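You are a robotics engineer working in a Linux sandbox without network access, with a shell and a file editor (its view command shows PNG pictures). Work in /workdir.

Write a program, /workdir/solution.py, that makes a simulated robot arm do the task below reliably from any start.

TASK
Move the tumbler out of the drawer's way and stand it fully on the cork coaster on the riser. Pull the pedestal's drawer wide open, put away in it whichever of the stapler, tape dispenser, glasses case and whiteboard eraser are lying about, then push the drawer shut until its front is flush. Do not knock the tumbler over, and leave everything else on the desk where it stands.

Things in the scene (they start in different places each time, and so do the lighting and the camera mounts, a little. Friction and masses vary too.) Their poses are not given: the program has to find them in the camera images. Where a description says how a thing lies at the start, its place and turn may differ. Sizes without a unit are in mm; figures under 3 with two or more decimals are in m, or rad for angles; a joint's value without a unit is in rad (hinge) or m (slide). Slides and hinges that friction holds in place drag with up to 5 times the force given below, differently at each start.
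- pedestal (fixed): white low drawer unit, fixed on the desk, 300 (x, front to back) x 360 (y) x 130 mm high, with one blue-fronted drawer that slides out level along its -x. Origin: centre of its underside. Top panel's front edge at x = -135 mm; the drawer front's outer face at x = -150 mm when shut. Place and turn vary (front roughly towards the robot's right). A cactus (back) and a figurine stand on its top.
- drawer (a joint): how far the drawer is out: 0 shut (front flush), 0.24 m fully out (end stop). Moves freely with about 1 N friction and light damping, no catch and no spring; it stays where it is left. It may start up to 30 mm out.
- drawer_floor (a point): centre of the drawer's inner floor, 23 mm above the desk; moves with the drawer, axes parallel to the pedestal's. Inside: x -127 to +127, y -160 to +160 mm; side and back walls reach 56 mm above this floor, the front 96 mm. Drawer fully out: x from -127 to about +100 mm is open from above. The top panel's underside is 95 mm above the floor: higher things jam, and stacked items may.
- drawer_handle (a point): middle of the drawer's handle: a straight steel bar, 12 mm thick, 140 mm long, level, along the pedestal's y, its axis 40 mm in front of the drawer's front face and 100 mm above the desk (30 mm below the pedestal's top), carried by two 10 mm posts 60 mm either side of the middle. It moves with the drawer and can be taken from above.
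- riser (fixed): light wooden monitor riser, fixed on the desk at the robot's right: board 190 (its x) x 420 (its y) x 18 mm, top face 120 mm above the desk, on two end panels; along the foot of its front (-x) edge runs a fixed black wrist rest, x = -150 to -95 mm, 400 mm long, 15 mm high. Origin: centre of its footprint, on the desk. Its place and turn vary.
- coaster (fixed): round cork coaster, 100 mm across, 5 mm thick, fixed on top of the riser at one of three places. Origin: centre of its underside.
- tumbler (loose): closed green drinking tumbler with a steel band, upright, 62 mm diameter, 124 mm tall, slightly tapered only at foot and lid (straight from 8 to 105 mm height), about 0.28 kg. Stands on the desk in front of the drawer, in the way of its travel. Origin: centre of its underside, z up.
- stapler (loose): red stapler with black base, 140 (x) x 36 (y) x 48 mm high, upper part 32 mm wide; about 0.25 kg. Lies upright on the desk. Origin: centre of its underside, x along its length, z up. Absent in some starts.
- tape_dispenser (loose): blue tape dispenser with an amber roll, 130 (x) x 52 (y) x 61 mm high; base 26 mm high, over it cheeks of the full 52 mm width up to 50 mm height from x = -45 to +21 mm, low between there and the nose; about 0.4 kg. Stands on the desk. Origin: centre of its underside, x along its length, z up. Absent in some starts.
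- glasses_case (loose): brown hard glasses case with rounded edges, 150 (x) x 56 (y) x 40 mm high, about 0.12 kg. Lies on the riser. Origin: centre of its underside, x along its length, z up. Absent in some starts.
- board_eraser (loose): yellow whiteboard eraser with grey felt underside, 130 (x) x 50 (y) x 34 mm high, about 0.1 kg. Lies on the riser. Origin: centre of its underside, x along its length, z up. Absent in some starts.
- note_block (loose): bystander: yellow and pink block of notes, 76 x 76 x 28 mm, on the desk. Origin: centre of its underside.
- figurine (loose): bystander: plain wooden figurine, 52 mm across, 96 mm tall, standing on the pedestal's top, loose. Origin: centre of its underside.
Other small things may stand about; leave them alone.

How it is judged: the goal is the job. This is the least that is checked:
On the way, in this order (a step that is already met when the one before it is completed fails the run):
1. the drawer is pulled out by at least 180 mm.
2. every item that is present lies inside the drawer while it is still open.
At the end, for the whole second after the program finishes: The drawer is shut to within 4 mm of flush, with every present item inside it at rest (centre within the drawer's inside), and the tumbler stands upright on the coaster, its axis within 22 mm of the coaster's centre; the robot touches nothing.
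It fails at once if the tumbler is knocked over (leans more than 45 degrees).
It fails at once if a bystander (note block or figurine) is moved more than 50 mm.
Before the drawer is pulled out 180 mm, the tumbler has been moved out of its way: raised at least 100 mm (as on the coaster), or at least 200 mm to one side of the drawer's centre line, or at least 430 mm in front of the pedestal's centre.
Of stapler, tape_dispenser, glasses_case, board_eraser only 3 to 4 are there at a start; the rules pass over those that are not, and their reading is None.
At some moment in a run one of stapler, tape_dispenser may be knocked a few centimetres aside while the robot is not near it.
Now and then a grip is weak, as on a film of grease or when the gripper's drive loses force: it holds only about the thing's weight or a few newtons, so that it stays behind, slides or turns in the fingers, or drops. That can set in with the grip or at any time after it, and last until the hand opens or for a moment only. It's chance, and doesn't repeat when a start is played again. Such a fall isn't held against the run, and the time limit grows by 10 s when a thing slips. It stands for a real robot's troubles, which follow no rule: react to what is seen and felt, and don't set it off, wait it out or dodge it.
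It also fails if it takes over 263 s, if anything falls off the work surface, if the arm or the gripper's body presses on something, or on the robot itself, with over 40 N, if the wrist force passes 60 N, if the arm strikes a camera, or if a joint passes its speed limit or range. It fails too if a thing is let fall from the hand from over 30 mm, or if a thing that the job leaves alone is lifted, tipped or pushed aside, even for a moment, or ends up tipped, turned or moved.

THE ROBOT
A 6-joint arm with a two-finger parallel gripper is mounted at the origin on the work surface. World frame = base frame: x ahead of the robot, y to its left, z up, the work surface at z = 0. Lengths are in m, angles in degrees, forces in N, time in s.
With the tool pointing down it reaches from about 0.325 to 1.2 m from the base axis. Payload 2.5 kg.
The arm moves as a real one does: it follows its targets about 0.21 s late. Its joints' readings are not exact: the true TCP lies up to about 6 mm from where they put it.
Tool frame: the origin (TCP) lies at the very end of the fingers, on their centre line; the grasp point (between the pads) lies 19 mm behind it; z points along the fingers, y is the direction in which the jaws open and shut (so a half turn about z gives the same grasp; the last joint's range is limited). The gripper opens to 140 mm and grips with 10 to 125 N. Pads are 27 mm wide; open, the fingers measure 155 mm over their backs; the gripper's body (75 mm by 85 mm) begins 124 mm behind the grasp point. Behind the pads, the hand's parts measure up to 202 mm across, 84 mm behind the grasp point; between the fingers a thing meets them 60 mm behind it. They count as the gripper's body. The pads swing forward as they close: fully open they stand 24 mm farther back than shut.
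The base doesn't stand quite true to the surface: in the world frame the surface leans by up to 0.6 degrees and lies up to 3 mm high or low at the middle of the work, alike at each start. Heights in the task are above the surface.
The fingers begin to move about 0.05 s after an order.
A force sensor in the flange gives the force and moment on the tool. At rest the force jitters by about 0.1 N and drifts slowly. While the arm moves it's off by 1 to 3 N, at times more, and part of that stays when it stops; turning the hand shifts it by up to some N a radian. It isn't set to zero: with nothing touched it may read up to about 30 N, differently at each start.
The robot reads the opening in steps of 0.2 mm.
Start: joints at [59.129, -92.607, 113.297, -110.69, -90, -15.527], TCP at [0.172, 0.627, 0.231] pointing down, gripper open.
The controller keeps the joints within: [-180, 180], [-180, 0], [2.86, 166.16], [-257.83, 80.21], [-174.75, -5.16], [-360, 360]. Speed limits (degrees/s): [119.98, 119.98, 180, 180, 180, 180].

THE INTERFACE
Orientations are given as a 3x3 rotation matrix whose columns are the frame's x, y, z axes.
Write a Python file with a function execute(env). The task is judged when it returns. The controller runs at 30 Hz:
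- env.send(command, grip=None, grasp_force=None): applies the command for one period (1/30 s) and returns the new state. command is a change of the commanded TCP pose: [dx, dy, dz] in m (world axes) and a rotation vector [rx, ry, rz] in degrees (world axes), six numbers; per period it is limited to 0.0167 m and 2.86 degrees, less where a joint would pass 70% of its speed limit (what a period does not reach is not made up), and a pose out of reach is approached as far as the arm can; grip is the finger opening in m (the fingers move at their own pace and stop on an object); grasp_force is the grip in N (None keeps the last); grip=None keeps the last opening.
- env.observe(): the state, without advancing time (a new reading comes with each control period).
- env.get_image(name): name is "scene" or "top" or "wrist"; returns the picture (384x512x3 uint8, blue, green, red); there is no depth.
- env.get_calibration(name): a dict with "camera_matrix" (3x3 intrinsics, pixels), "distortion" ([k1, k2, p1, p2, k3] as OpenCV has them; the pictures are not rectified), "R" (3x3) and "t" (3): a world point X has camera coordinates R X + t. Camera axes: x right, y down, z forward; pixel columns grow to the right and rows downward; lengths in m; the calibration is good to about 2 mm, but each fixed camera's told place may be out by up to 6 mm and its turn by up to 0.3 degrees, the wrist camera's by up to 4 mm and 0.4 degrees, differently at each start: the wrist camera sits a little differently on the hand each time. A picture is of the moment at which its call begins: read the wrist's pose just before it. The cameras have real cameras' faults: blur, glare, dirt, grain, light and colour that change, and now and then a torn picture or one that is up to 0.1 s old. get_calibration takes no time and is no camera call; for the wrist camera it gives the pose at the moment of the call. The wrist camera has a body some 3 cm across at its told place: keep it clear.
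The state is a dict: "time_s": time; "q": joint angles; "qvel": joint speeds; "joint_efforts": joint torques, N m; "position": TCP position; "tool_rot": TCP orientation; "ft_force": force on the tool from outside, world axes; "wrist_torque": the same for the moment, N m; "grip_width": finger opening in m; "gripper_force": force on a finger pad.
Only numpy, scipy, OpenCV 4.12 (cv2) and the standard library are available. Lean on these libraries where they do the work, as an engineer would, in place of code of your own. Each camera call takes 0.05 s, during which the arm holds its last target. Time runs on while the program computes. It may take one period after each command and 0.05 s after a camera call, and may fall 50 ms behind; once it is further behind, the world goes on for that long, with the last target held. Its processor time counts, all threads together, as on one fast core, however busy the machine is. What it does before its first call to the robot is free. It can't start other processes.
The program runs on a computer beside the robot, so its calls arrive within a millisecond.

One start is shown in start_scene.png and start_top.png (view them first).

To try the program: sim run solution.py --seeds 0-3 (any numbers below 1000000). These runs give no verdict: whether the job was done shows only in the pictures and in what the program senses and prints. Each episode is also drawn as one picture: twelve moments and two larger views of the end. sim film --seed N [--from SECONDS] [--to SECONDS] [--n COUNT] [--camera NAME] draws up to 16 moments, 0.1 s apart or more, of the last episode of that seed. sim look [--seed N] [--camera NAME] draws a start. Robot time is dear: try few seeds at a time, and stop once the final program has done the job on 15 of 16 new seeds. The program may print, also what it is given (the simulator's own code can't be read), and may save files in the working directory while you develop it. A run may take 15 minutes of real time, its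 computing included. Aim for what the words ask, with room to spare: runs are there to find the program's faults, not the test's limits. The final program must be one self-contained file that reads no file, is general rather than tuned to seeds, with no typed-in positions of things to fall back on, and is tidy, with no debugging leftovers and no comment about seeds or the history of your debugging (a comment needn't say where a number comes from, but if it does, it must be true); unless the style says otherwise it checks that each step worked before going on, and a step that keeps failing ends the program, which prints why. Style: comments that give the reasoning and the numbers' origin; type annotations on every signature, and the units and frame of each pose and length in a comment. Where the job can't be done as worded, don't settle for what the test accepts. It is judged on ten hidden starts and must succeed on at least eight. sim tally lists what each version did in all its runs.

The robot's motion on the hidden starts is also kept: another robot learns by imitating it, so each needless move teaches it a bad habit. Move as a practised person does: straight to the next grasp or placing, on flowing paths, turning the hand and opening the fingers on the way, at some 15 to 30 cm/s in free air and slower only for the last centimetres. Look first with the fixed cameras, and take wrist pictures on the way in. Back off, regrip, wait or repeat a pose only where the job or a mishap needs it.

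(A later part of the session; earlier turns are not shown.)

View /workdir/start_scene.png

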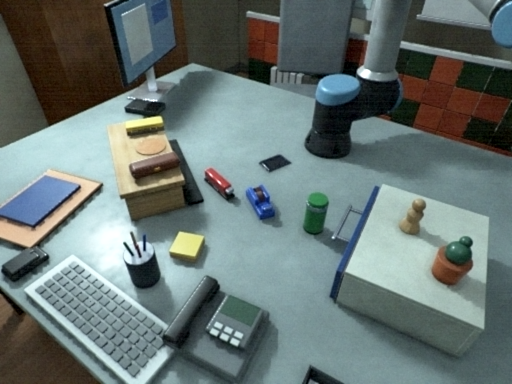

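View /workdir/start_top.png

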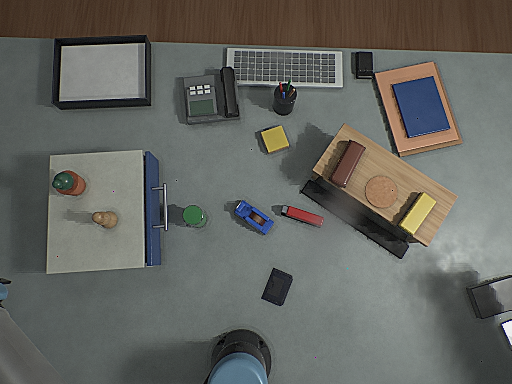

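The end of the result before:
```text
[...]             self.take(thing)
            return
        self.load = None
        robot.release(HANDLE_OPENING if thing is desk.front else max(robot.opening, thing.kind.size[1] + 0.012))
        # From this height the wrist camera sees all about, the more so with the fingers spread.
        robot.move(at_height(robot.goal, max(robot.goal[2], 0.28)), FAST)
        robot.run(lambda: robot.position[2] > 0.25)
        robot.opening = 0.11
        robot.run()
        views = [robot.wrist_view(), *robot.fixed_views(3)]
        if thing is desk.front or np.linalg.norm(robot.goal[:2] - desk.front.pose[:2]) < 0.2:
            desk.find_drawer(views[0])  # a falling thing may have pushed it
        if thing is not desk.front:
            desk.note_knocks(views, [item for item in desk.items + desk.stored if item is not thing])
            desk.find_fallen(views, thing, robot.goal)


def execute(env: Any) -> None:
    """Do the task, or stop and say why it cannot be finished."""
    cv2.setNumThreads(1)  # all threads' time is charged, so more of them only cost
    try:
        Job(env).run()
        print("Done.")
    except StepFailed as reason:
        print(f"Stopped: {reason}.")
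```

```bash
cd /workdir && PYTHONPATH=dev python3 - <<'E'
from ed import Ed
with Ed() as r:
    r("# The pads' length and the links' least width are measured from pictures.", "# The pads' length and the links' least width are estimates.")
    r("# Their shadows reach about as far as they are high.", "# The 40 mm about them take in their shadows.")
    r("""# Weights that sum to zero make a score that shade does not change, and that a colour
# cast only offsets. WHITE""", """# The nearer the weights' sum is to zero, the less shade changes the score; a colour
# cast only offsets it. WHITE""")
    r("# Sizes are the task's; the coloured parts within them are measured from pictures.", "# Sizes are the task's where it gives them; the rest, and the coloured parts, are read off pictures.")
    r("""        while desk.items:
            if desk.pushed_in:
""", """        turns_left = len(desk.items) + TRIES  # one for each item, and some for laying items straight
        while desk.items:
            if not turns_left:
                raise StepFailed("the items keep getting in each other's way in the drawer")
            turns_left -= 1
            if desk.pushed_in:
""")
E
sim run solution.py --seeds 100-103
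```

```text
seed 100: ran (59.63 s, 1.58 s of it while the program computed)
  peaks (forces smoothed over 0.04 s; joint_speed as a share of its limit): {'wrist_N': 26.07, 'joint_speed': 0.51}
  printed:
    To put away: glasses case, stapler, tape dispenser
    Done.
seed 101: ran (52.08 s, 1.27 s of it while the program computed)
  peaks (forces smoothed over 0.04 s; joint_speed as a share of its limit): {'wrist_N': 19.03, 'joint_speed': 0.41}
  printed:
    To put away: glasses case, eraser, tape dispenser
    Done.
seed 102: ran (64.24 s, 2.42 s of it while the program computed)
  peaks (forces smoothed over 0.04 s; joint_speed as a share of its limit): {'wrist_N': 25.6, 'joint_speed': 0.42}
  printed:
    To put away: eraser, stapler, tape dispenser
    While trying to put away the stapler: it slipped out of the fingers.
    Done.
seed 103: ran (65.55 s, 1.83 s of it while the program computed)
  peaks (forces smoothed over 0.04 s; joint_speed as a share of its limit): {'wrist_N': 19.24, 'joint_speed': 0.41}
  printed:
    To put away: glasses case, eraser, stapler, tape dispenser
    Done.
seed 100 drawn, picture: /workdir/pics/film_68_100.png
seed 101 drawn, picture: /workdir/pics/film_68_101.png
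seed 102 drawn, picture: /workdir/pics/film_68_102.png
seed 103 drawn, picture: /workdir/pics/film_68_103.png
4 run
```

View /workdir/pics/film_68_100.png

View /workdir/pics/film_68_101.png

View /workdir/pics/film_68_102.png

View /workdir/pics/film_68_103.png

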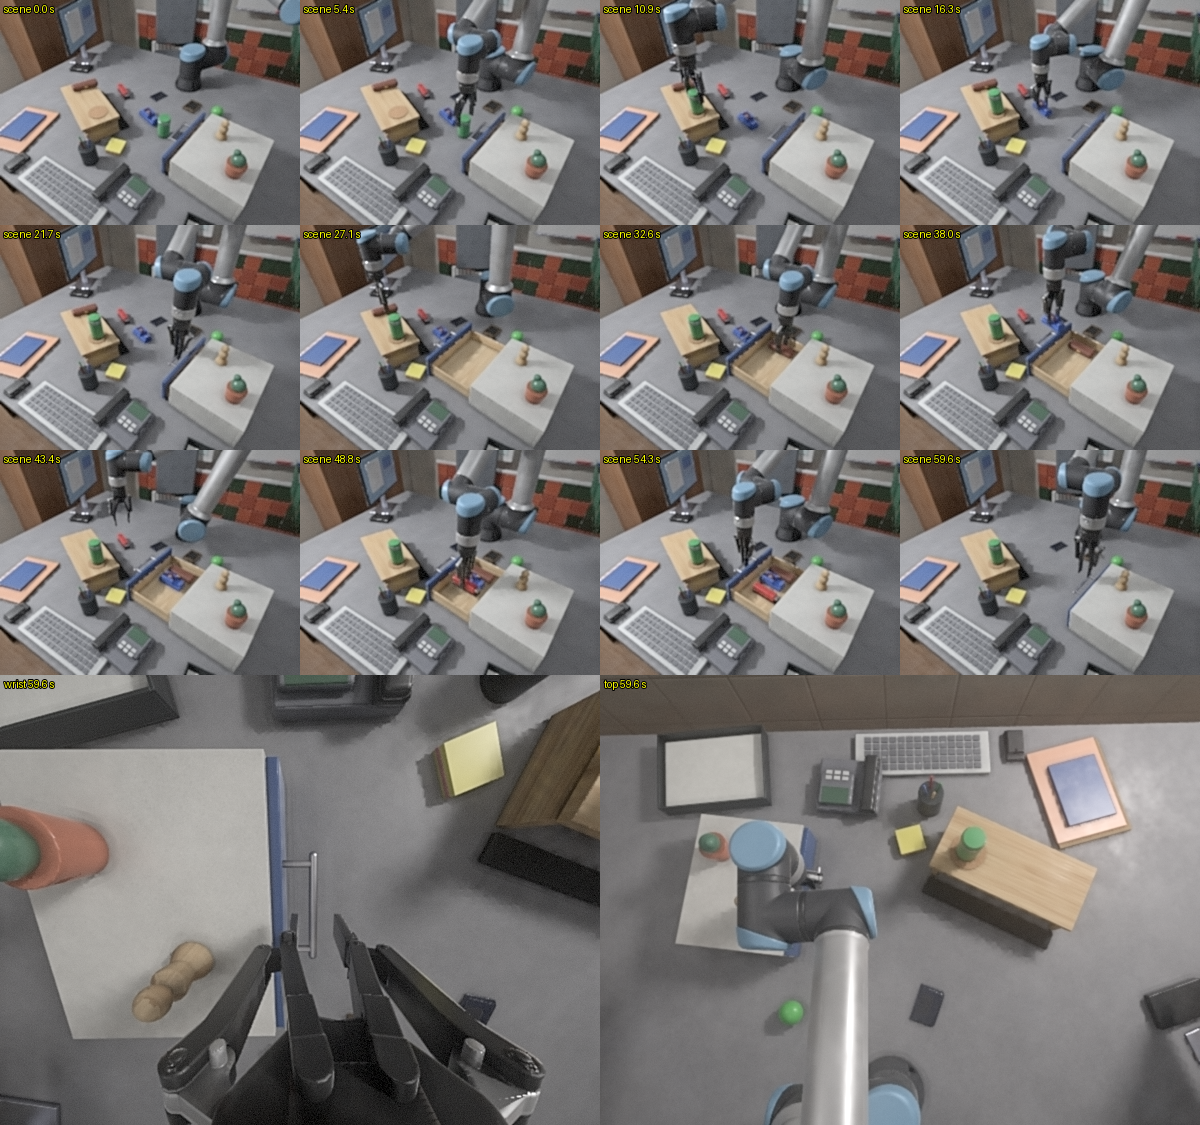

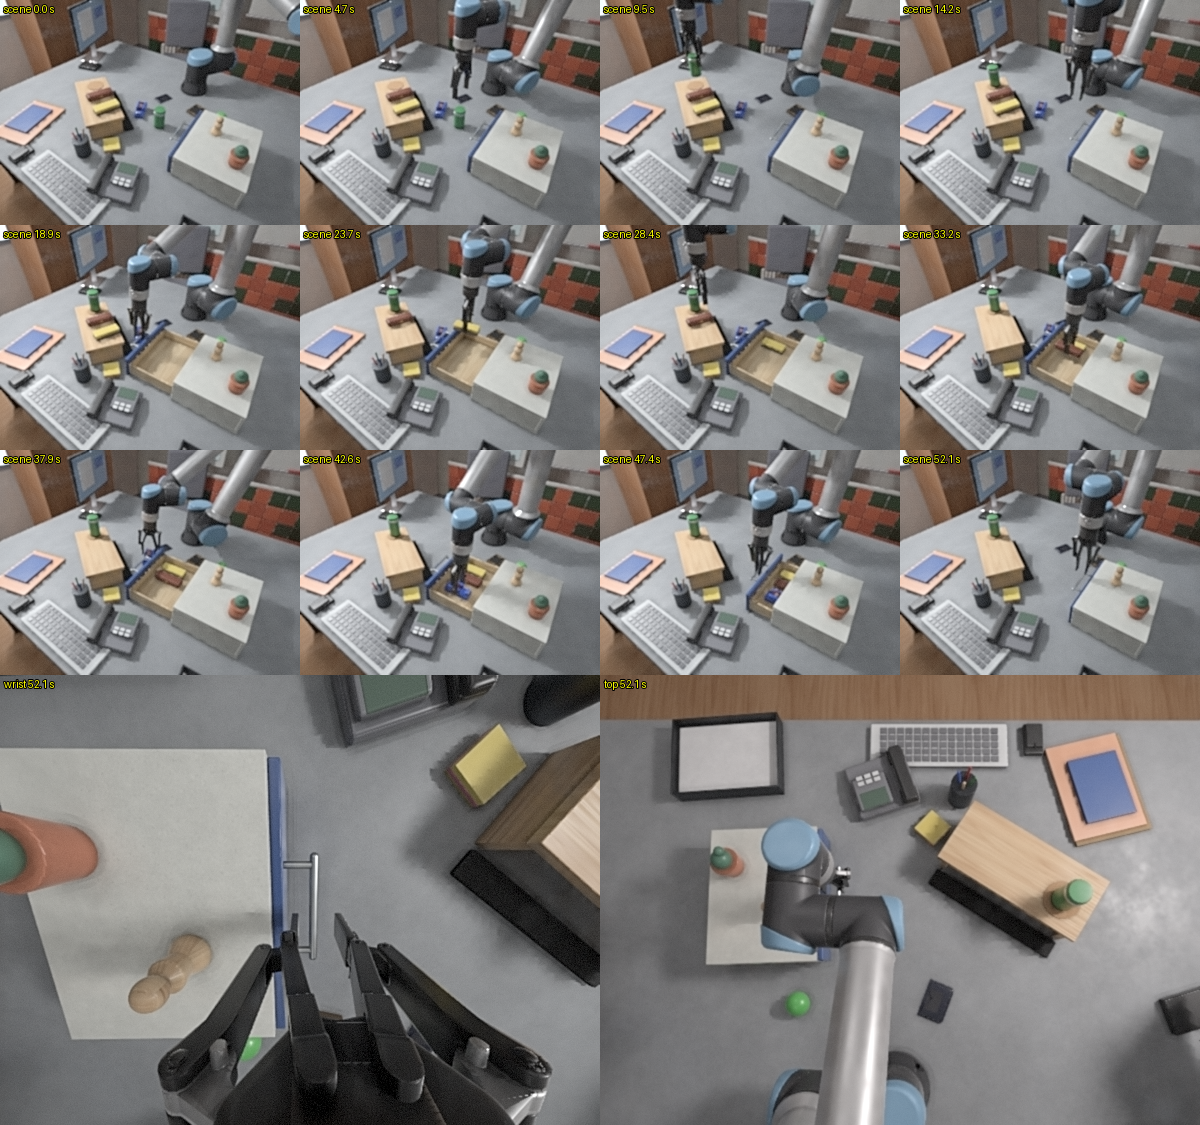

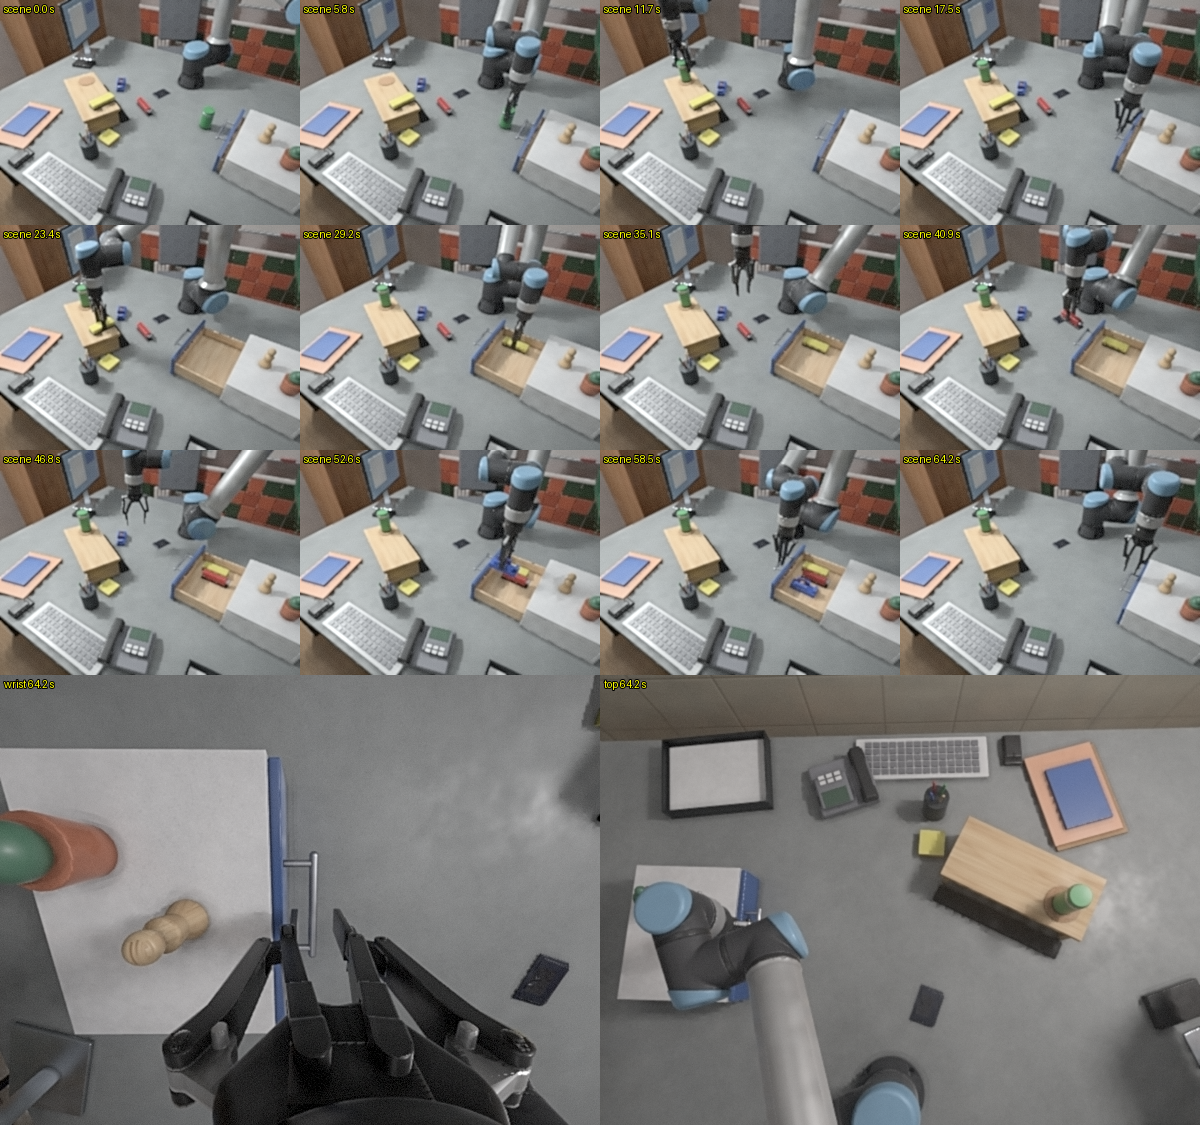

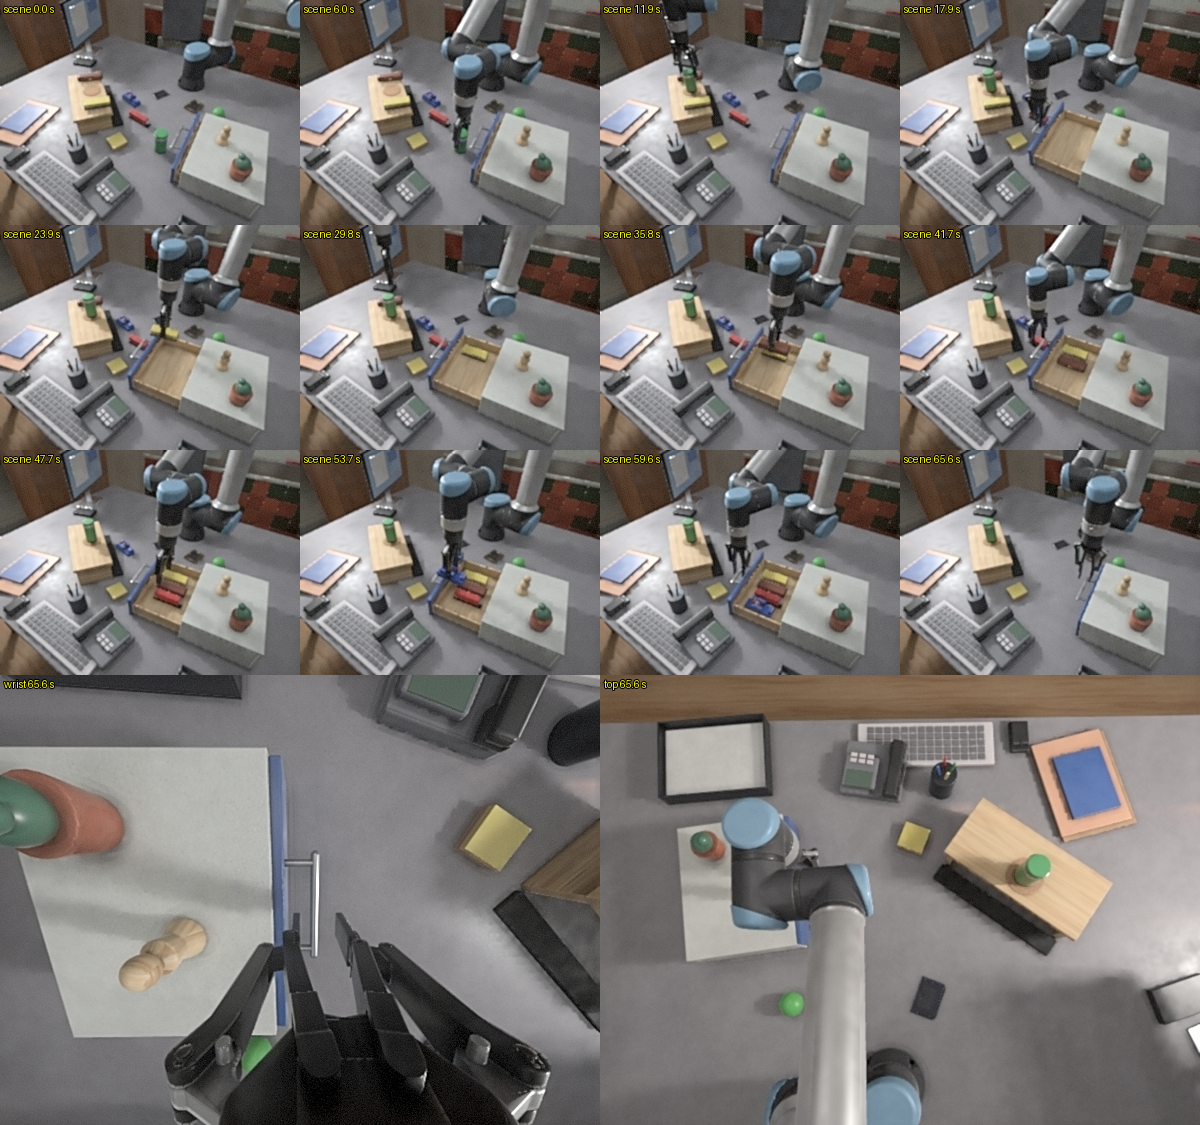

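```bash
cd /workdir && sim run solution.py --seeds 104-107
```

```text
seed 104: ran (57.25 s, 1.15 s of it while the program computed)
  peaks (forces smoothed over 0.04 s; joint_speed as a share of its limit): {'wrist_N': 20.7, 'joint_speed': 0.4}
  printed:
    To put away: glasses case, eraser, tape dispenser
    While trying to put away the glasses case: the grip went weak.
    Done.
seed 105: ran (73.98 s, 1.94 s of it while the program computed)
  peaks (forces smoothed over 0.04 s; joint_speed as a share of its limit): {'wrist_N': 20.85, 'joint_speed': 0.41}
  printed:
    To put away: glasses case, eraser, stapler, tape dispenser
    Done.
seed 106: ran (59.27 s, 1.58 s of it while the program computed)
  peaks (forces smoothed over 0.04 s; joint_speed as a share of its limit): {'wrist_N': 21.34, 'joint_speed': 0.41}
  printed:
    To put away: glasses case, stapler, tape dispenser
    Done.
seed 107: ran (56.47 s, 1.57 s of it while the program computed)
  peaks (forces smoothed over 0.04 s; joint_speed as a share of its limit): {'wrist_N': 19.34, 'joint_speed': 0.42}
  printed:
    To put away: glasses case, stapler, tape dispenser
    Done.
seed 104 drawn, picture: /workdir/pics/film_72_104.png
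seed 105 drawn, picture: /workdir/pics/film_72_105.png
seed 106 drawn, picture: /workdir/pics/film_72_106.png
seed 107 drawn, picture: /workdir/pics/film_72_107.png
4 run
```

View /workdir/pics/film_72_104.png

View /workdir/pics/film_72_105.png

View /workdir/pics/film_72_106.png

View /workdir/pics/film_72_107.png

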